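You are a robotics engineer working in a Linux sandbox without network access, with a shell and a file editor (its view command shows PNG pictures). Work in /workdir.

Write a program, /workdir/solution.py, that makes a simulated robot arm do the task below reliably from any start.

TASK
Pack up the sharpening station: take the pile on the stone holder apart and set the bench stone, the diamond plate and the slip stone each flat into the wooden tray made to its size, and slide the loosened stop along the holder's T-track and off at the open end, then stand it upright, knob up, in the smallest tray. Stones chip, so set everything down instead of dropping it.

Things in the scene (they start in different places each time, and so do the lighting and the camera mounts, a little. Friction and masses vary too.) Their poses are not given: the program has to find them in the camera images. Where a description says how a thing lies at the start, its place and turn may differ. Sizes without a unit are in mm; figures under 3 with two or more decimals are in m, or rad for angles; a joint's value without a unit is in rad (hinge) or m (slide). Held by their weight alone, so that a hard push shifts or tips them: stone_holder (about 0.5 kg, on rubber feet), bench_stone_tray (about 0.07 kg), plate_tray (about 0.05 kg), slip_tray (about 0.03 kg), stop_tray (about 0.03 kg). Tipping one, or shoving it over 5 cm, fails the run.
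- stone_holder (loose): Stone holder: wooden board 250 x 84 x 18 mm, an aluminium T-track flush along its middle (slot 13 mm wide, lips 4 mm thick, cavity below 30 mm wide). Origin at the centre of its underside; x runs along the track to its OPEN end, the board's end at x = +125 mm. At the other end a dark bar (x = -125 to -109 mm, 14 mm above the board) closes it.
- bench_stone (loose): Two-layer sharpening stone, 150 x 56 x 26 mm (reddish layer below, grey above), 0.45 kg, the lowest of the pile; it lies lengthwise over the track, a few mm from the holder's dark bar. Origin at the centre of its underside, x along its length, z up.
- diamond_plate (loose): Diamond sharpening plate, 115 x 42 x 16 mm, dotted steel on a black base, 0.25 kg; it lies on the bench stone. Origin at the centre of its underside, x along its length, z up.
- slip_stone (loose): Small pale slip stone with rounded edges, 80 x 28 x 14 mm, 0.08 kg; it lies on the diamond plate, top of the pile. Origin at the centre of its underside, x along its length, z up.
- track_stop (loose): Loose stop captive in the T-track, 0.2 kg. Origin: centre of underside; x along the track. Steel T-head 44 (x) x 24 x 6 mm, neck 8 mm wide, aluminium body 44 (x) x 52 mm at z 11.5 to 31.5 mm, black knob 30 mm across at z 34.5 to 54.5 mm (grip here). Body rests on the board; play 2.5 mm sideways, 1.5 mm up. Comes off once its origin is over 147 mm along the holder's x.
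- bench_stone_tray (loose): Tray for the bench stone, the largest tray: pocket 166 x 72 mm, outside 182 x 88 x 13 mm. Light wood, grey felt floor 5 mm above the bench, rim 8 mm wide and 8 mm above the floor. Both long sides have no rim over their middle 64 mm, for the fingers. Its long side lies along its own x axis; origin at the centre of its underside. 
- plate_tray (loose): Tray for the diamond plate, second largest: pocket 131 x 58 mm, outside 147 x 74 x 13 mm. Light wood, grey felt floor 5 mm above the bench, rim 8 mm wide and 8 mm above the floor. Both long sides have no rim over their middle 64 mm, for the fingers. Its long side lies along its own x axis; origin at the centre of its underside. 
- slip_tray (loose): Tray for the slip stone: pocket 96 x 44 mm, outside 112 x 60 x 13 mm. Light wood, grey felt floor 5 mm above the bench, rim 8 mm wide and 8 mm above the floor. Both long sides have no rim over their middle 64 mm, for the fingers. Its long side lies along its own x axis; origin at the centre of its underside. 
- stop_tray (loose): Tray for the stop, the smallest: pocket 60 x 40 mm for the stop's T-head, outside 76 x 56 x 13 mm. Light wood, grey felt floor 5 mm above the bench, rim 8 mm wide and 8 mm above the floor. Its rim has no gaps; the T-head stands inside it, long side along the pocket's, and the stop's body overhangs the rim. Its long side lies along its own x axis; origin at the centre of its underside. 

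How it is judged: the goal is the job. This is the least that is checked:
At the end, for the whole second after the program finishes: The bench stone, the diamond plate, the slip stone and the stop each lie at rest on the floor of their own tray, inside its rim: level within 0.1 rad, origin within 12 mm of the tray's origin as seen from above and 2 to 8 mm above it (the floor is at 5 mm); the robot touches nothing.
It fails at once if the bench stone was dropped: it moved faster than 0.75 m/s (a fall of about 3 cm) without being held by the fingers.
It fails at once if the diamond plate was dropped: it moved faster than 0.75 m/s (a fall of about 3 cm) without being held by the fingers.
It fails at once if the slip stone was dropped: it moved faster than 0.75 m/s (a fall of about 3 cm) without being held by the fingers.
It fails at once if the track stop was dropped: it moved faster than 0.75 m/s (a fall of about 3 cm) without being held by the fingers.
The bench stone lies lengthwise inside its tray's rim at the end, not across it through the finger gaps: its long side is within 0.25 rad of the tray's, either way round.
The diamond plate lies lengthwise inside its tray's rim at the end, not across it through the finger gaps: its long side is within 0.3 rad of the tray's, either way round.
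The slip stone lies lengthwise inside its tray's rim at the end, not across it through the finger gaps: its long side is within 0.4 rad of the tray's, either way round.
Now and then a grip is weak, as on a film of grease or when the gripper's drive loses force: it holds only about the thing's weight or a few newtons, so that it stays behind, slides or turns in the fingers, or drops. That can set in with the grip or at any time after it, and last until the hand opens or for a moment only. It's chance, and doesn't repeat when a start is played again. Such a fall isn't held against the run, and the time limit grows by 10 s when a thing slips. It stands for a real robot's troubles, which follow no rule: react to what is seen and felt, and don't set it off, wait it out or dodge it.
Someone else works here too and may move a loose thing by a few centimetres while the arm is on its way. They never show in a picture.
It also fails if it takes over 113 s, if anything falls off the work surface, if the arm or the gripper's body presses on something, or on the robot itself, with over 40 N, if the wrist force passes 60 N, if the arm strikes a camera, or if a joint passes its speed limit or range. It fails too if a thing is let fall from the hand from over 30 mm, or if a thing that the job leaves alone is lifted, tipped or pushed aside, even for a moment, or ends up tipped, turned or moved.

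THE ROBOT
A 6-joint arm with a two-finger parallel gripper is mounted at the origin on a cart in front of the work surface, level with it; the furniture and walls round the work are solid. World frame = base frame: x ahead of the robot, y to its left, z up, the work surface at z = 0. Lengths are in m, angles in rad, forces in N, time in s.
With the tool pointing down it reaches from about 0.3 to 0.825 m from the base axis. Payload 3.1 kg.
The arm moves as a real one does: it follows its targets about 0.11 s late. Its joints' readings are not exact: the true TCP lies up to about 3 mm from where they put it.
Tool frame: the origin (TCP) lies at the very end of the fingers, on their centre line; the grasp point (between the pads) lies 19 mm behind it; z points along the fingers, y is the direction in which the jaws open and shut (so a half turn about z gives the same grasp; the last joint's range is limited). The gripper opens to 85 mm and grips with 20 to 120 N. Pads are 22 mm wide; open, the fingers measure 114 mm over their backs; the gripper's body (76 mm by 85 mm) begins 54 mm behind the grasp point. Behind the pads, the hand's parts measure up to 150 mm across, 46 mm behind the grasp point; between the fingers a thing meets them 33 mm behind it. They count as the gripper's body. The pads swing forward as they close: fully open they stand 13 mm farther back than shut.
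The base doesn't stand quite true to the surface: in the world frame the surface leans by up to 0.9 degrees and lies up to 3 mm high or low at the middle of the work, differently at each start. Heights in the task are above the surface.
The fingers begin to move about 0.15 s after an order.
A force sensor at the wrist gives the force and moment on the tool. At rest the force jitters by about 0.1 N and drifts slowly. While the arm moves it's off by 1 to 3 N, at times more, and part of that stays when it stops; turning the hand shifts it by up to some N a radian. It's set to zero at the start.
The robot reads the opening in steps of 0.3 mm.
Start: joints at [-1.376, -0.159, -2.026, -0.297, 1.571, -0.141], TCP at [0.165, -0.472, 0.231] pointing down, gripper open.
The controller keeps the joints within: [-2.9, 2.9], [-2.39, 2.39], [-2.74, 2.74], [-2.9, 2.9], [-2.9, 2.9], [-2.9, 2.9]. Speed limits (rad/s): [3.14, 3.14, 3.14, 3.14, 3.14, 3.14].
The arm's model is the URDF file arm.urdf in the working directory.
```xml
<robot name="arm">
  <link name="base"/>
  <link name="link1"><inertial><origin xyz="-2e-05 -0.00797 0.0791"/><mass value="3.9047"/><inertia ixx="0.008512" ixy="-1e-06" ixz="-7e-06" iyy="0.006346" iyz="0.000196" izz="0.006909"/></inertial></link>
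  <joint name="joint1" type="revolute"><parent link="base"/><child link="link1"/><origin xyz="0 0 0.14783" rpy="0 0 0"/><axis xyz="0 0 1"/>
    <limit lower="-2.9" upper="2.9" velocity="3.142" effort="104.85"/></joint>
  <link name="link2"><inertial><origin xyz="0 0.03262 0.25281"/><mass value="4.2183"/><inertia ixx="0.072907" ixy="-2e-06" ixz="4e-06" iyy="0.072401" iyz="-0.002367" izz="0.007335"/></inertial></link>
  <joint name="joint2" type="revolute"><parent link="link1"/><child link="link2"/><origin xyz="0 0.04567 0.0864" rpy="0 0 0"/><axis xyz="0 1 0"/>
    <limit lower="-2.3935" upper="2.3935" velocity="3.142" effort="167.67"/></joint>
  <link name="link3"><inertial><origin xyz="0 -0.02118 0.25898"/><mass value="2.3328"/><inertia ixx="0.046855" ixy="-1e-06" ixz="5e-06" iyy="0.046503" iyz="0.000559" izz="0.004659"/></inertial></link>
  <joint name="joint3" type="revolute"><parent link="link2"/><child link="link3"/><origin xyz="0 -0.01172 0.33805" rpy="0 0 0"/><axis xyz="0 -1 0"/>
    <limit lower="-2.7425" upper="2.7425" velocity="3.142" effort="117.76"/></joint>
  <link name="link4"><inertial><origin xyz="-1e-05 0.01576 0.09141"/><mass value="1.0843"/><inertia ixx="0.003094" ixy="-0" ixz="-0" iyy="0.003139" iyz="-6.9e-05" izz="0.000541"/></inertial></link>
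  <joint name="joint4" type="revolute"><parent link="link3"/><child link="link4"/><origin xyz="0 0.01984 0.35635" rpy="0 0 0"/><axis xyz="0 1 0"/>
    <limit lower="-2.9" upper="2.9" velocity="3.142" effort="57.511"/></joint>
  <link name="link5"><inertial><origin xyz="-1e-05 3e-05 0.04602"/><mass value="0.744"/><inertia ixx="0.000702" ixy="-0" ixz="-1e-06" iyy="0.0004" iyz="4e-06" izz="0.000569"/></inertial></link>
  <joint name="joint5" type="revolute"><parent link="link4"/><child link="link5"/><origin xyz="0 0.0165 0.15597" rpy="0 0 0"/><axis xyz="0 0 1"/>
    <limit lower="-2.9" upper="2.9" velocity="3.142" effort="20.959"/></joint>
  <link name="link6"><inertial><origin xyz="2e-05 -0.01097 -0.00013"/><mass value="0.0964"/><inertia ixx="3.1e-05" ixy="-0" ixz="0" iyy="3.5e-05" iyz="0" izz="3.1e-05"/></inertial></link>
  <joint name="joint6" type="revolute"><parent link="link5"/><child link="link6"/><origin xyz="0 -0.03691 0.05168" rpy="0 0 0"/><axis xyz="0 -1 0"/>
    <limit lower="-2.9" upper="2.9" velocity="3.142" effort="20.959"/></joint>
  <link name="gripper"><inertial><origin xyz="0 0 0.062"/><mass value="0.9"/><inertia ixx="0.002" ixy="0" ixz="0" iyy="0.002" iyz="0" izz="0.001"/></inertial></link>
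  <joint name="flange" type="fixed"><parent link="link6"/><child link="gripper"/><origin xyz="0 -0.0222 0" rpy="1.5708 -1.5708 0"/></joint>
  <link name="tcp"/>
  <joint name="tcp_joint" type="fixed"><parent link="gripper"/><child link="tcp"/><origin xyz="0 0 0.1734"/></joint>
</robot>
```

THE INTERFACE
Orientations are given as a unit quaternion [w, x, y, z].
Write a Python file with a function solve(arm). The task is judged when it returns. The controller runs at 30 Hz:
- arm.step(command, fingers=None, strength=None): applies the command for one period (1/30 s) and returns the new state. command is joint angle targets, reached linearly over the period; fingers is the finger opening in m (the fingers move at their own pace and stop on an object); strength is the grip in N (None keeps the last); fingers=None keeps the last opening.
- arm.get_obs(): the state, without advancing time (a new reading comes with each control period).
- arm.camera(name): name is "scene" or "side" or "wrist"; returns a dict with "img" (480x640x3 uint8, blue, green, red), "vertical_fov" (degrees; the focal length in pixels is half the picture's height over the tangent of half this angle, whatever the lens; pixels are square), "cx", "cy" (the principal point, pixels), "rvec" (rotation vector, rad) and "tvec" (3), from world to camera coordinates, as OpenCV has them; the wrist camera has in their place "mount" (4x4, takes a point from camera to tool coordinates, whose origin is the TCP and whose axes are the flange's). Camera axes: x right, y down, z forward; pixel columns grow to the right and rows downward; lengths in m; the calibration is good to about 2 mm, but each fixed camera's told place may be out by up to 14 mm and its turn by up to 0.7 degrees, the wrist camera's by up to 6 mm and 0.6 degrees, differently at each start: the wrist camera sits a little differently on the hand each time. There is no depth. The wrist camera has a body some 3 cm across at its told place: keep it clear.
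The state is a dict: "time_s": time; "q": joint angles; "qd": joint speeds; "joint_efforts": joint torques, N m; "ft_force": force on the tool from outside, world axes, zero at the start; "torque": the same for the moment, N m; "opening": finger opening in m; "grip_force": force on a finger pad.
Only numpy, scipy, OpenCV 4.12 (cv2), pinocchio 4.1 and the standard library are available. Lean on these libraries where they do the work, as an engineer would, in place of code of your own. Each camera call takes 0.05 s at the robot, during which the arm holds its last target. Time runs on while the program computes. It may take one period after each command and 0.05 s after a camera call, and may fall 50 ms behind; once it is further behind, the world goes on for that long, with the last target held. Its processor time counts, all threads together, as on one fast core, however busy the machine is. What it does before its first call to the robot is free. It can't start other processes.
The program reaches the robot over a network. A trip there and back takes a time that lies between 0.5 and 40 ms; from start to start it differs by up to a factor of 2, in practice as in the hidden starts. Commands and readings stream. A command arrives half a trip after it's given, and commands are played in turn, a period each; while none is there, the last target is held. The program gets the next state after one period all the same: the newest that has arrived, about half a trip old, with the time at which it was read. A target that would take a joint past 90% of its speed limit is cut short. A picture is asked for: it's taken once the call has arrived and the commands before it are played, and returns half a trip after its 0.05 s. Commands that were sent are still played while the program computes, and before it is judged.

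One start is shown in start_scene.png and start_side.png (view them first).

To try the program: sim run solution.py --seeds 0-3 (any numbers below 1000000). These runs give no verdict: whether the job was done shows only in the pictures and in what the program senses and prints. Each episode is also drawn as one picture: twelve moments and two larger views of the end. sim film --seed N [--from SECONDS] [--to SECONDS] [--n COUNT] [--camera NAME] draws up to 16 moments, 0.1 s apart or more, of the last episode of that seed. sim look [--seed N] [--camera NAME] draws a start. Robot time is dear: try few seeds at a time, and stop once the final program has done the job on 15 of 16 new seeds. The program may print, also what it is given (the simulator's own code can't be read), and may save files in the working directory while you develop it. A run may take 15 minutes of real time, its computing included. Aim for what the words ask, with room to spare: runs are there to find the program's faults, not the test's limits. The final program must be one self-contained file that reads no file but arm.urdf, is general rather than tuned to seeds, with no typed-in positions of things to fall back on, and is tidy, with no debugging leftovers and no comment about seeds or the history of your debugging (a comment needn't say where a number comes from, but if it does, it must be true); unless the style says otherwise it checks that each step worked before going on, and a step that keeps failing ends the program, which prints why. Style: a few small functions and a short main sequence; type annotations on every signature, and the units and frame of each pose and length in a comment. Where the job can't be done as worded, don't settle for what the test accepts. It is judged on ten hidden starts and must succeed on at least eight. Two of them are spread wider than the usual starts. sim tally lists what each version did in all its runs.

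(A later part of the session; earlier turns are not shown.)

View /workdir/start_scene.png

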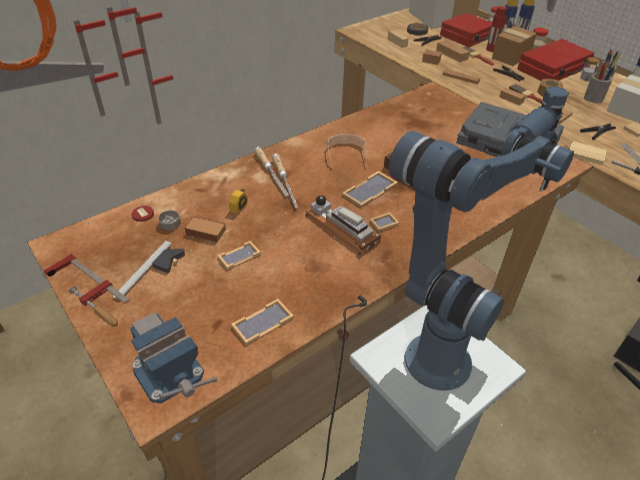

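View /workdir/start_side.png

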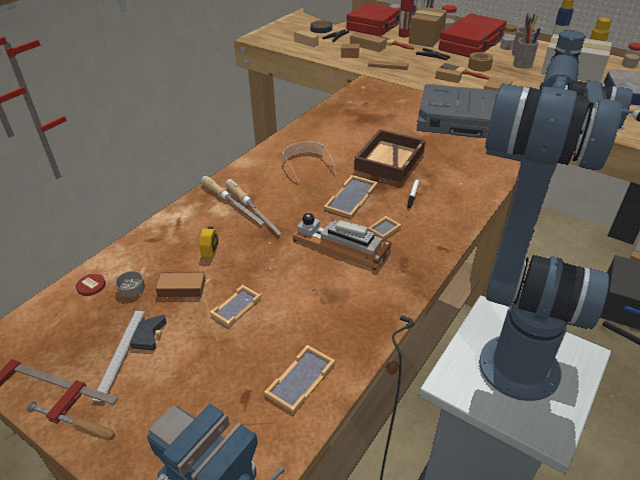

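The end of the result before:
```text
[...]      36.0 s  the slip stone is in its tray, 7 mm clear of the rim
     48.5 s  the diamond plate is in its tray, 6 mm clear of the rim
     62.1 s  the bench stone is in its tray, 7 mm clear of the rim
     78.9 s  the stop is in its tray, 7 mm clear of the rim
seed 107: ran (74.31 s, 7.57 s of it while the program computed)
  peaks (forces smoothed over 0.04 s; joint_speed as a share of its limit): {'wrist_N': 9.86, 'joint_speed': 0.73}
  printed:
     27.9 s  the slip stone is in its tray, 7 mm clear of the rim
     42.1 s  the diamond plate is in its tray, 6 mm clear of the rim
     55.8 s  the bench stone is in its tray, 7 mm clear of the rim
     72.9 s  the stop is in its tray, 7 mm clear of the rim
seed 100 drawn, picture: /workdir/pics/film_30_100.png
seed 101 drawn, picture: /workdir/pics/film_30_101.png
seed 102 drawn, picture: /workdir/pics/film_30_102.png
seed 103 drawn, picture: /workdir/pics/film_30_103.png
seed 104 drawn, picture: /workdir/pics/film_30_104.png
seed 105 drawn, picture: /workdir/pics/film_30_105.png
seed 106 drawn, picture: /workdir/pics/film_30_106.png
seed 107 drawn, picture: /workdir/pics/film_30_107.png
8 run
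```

```bash
cd /workdir; sim run solution.py --seeds 108-115 | grep -v "printed:\|drawn"; python3 - <<'E'
import cv2,glob,numpy as np
for n,S in enumerate((range(100,108),range(108,116))):
    I=[]
    for s in S:
        im=cv2.imread(glob.glob(f'pics/film_*_{s}.png')[0])[675:,600:][100:430,130:530]; im=cv2.resize(im,None,fx=1.25,fy=1.25,interpolation=cv2.INTER_CUBIC); cv2.putText(im,str(s),(5,25),0,.8,(255,255,255),2); I.append(im)
    cv2.imwrite(f'/tmp/m{n}.png',np.vstack([np.hstack(I[:4]),np.hstack(I[4:])]))
E
```

View /tmp/m0.png

View /tmp/m1.png

```text
seed 108: ran (74.58 s, 7.43 s of it while the program computed)
  peaks (forces smoothed over 0.04 s; joint_speed as a share of its limit): {'wrist_N': 9.45, 'joint_speed': 0.73}; upsets: ['bench_stone_tray was moved 27 mm at 17.7 s']
     27.0 s  the slip stone is in its tray, 6 mm clear of the rim
     40.6 s  the diamond plate is in its tray, 6 mm clear of the rim
     55.6 s  the bench stone is in its tray, 6 mm clear of the rim
     73.3 s  the stop is in its tray, 7 mm clear of the rim
seed 109: ran (72.35 s, 7.45 s of it while the program computed)
  peaks (forces smoothed over 0.04 s; joint_speed as a share of its limit): {'wrist_N': 12.42, 'joint_speed': 0.72}
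     26.4 s  the slip stone is in its tray, 7 mm clear of the rim
     39.8 s  the diamond plate is in its tray, 6 mm clear of the rim
     53.4 s  the bench stone is in its tray, 7 mm clear of the rim
     71.0 s  the stop is in its tray, 7 mm clear of the rim
seed 110: ran (70.75 s, 6.78 s of it while the program computed)
  peaks (forces smoothed over 0.04 s; joint_speed as a share of its limit): {'wrist_N': 12.53, 'joint_speed': 0.72}
     26.1 s  the slip stone is in its tray, 7 mm clear of the rim
     38.5 s  the diamond plate is in its tray, 6 mm clear of the rim
     52.8 s  the bench stone is in its tray, 7 mm clear of the rim
     69.4 s  the stop is in its tray, 7 mm clear of the rim
seed 111: ran (71.76 s, 7.88 s of it while the program computed)
  peaks (forces smoothed over 0.04 s; joint_speed as a share of its limit): {'wrist_N': 10.39, 'joint_speed': 0.73}
     28.1 s  the slip stone is in its tray, 6 mm clear of the rim
     40.5 s  the diamond plate is in its tray, 7 mm clear of the rim
     53.5 s  the bench stone is in its tray, 7 mm clear of the rim
     70.4 s  the stop is in its tray, 7 mm clear of the rim
seed 112: ran (72.28 s, 7.52 s of it while the program computed)
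  peaks (forces smoothed over 0.04 s; joint_speed as a share of its limit): {'wrist_N': 11.83, 'joint_speed': 0.72}
     27.5 s  the slip stone is in its tray, 7 mm clear of the rim
     39.9 s  the diamond plate is in its tray, 6 mm clear of the rim
     54.3 s  the bench stone is in its tray, 8 mm clear of the rim
     71.0 s  the stop is in its tray, 8 mm clear of the rim
seed 113: ran (72.89 s, 7.42 s of it while the program computed)
  peaks (forces smoothed over 0.04 s; joint_speed as a share of its limit): {'wrist_N': 8.71, 'joint_speed': 0.72}
     27.0 s  the slip stone is in its tray, 6 mm clear of the rim
     40.5 s  the diamond plate is in its tray, 6 mm clear of the rim
     54.9 s  the bench stone is in its tray, 7 mm clear of the rim
     71.6 s  the stop is in its tray, 7 mm clear of the rim
seed 114: ran (72.9 s, 7.47 s of it while the program computed)
  peaks (forces smoothed over 0.04 s; joint_speed as a share of its limit): {'wrist_N': 9.24, 'joint_speed': 0.73}
     28.2 s  the slip stone is in its tray, 6 mm clear of the rim
     40.6 s  the diamond plate is in its tray, 6 mm clear of the rim
     54.8 s  the bench stone is in its tray, 7 mm clear of the rim
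     71.6 s  the stop is in its tray, 6 mm clear of the rim
seed 115: ran (74.76 s, 7.79 s of it while the program computed)
  peaks (forces smoothed over 0.04 s; joint_speed as a share of its limit): {'wrist_N': 9.77, 'joint_speed': 0.73}
     27.7 s  the slip stone is in its tray, 6 mm clear of the rim
     42.2 s  the diamond plate is in its tray, 6 mm clear of the rim
     56.0 s  the bench stone is in its tray, 7 mm clear of the rim
     73.4 s  the stop is in its tray, 7 mm clear of the rim
8 run
```

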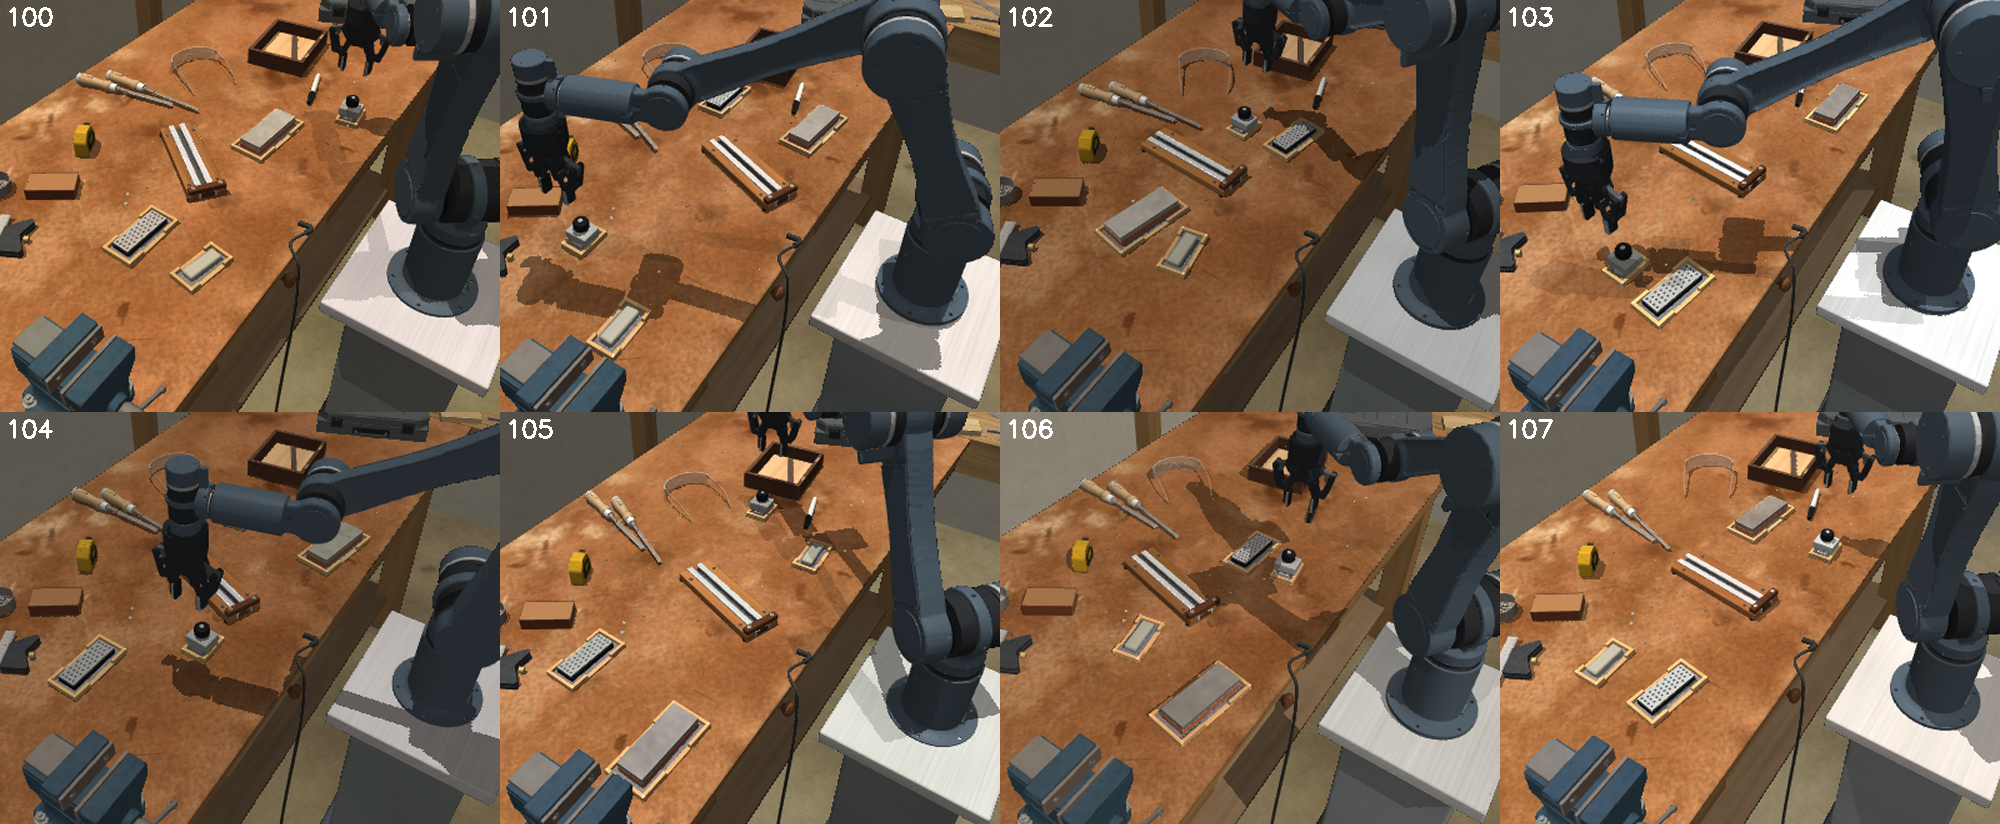

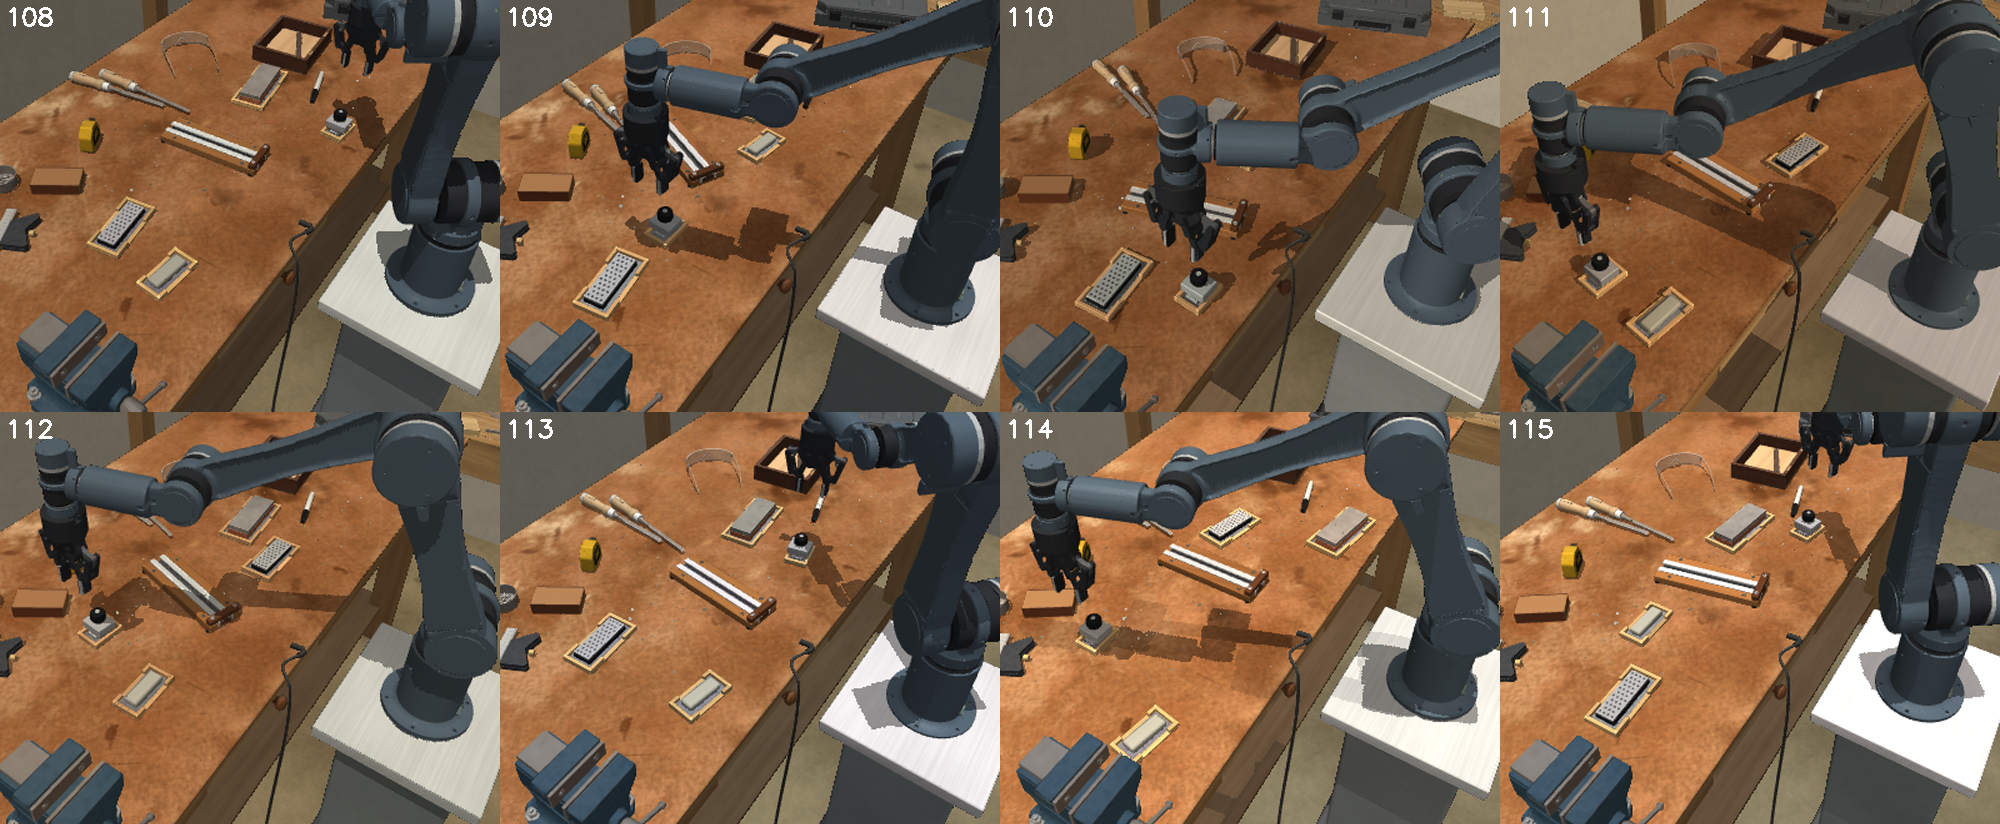

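```bash
cd /workdir; sim film --seed 105 --from 46.5 --to 66 --n 16 --camera side | tee /tmp/f.txt; cp $(grep -o '/workdir/pics/[^ ]*png' /tmp/f.txt) /tmp/m0.png; sim tally; grep -n -i "dbg\|seed\|pickle\|open(" solution.py; wc -l solution.py; python3 - <<'E'
import ast
for n in ast.walk(ast.parse(open('/workdir/solution.py').read())):
    if isinstance(n,ast.FunctionDef) and (n.returns is None or any(a.annotation is None and a.arg!='self' for a in n.args.args)): print('unannotated',n.name)
E
```

View /tmp/m0.png

```text
picture: /workdir/pics/part_0_105.png
version 1, dev/p0.py: 1 runs, on seeds 1; peak wrist force 0 N, highest fall 0 mm, largest shift of a thing to be left alone 0 mm
version 2, dev/p1.py: 2 runs, on seeds 1,5; peak wrist force 5 N, highest fall 0 mm, largest shift of a thing to be left alone 0 mm
version 3, dev/run.py: 1 runs, on seeds 1; peak wrist force 4 N, highest fall 0 mm, largest shift of a thing to be left alone 0 mm
version 4, dev/run.py: 1 runs, on seeds 1; peak wrist force 10 N, highest fall 0 mm, largest shift of a thing to be left alone 2 mm
version 5, dev/run.py: 1 runs, on seeds 5; peak wrist force 12 N, highest fall 0 mm, largest shift of a thing to be left alone 2 mm
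version 6, dev/run.py: 4 runs, on seeds 10-13; peak wrist force 40 N, highest fall 0 mm, largest shift of a thing to be left alone 21 mm
version 7, dev/run.py: 6 runs, on seeds 13-18; peak wrist force 16 N, highest fall 4 mm, largest shift of a thing to be left alone 6 mm
version 8, dev/run.py: 3 runs, on seeds 20-22; peak wrist force 13 N, highest fall 65 mm, largest shift of a thing to be left alone 0 mm
version 9, dev/run.py: 3 runs, on seeds 22-24; peak wrist force 24 N, highest fall 65 mm, largest shift of a thing to be left alone 8 mm
version 10, solution.py as it stands: 16 runs, on seeds 100-115; peak wrist force 21 N, highest fall 0 mm, largest shift of a thing to be left alone 18 mm
785 solution.py
```

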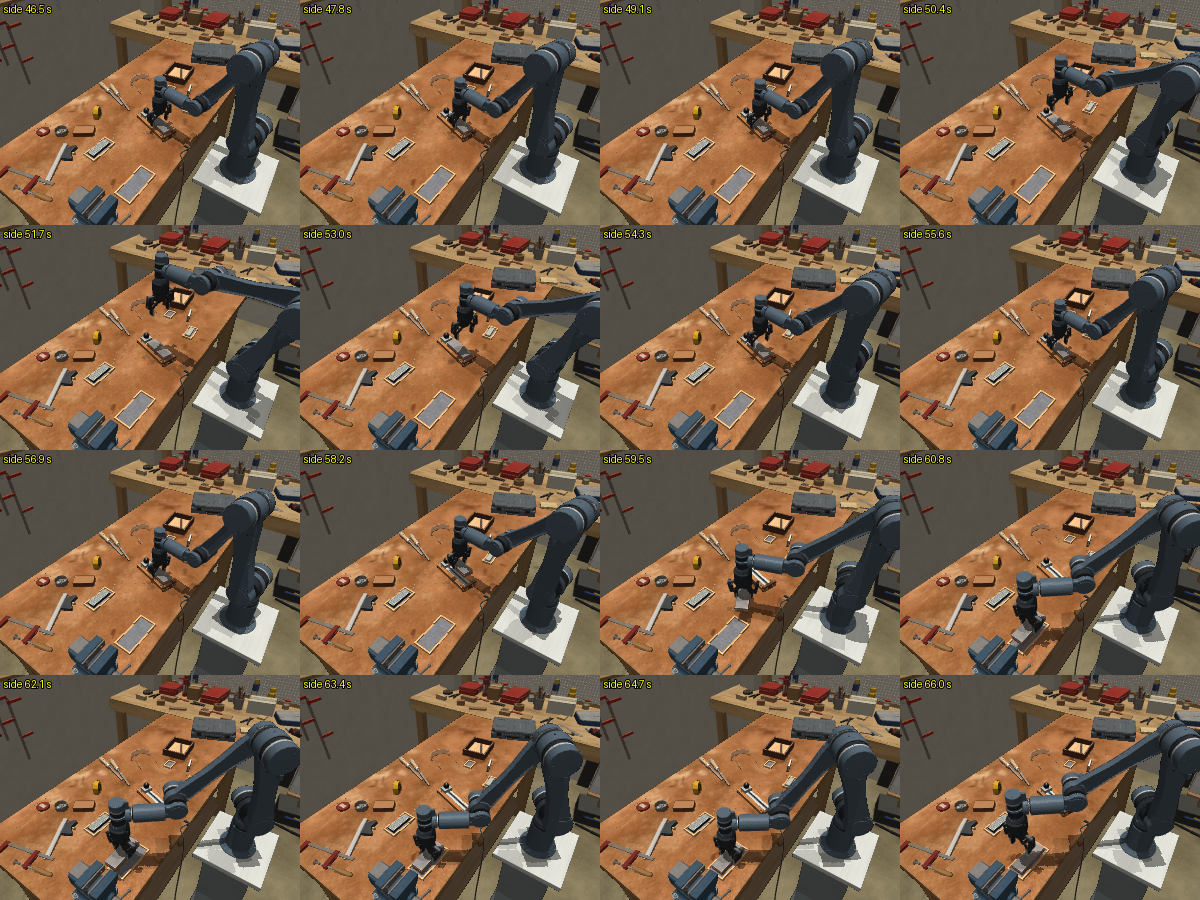

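```bash
cd /workdir; sim film --seed 105 --from 47.2 --to 50.2 --n 16 --camera wrist | tee /tmp/f.txt; cp $(grep -o '/workdir/pics/[^ ]*png' /tmp/f.txt) /tmp/m0.png
python3 - <<'E'
import cv2,glob,numpy as np
I=[]
for s in range(100,116):
    im=cv2.imread(glob.glob(f'pics/film_*_{s}.png')[0])
    a=im[0:225,0:300].astype(int); b=im[450:675,900:1200].astype(int)
    m=np.dstack([a[...,0],b[...,0],b[...,0]]).astype(np.uint8)[60:180,60:230]
    m=cv2.resize(cv2.convertScaleAbs(m,alpha=1.6),(500,353),interpolation=cv2.INTER_CUBIC); cv2.putText(m,str(s),(5,25),0,.8,(255,255,255),2); I.append(m)
cv2.imwrite('/tmp/m1.png',np.vstack([np.hstack(I[i:i+4]) for i in range(0,16,4)]))
E
```

View /tmp/m0.png

View /tmp/m1.png

```text
picture: /workdir/pics/part_1_105.png
```

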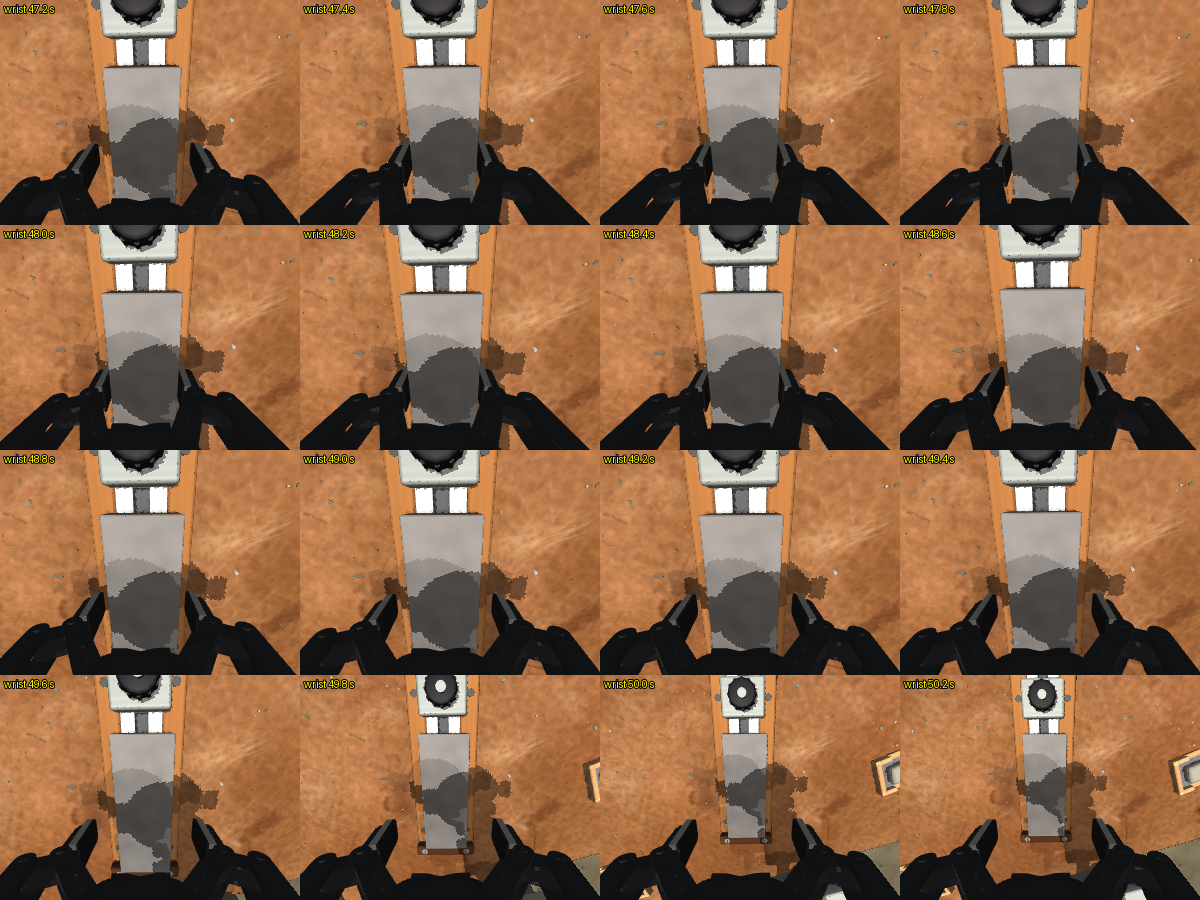

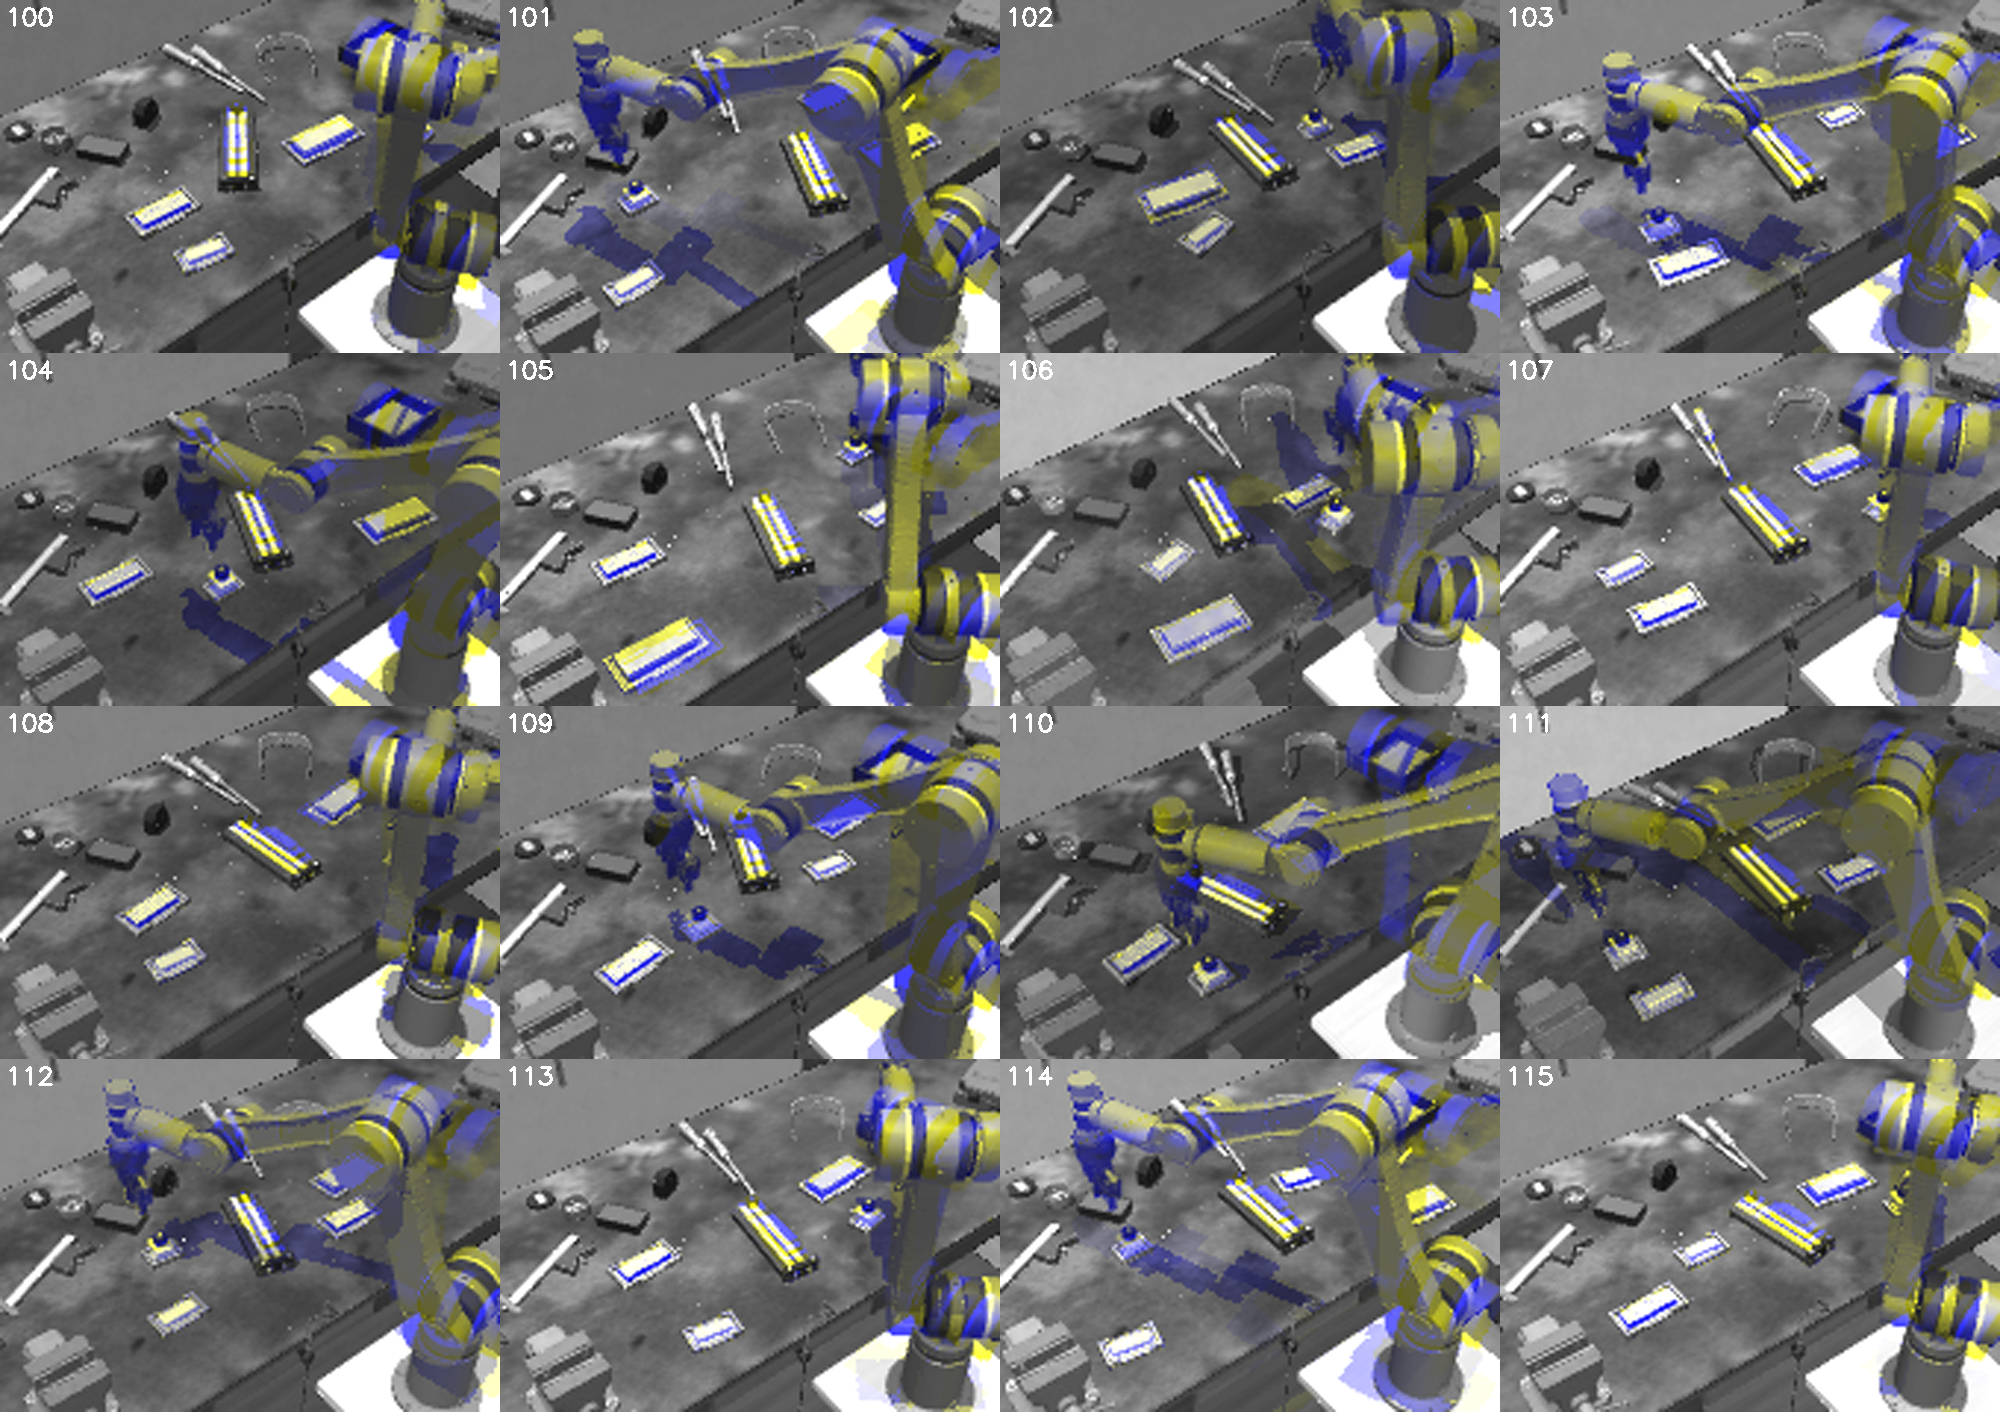

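```bash
cd /workdir; sim film --seed 107 --from 59.5 --to 67 --n 16 --camera wrist | tee /tmp/f.txt; cp $(grep -o '/workdir/pics/[^ ]*png' /tmp/f.txt) /tmp/m0.png; sim film --seed 107 --from 62 --to 65 --n 4 --camera side | tee /tmp/f.txt; cp $(grep -o '/workdir/pics/[^ ]*png' /tmp/f.txt) /tmp/m1.png
```

View /tmp/m0.png

View /tmp/m1.png

```text
picture: /workdir/pics/part_2_107.png
picture: /workdir/pics/part_3_107.png
```

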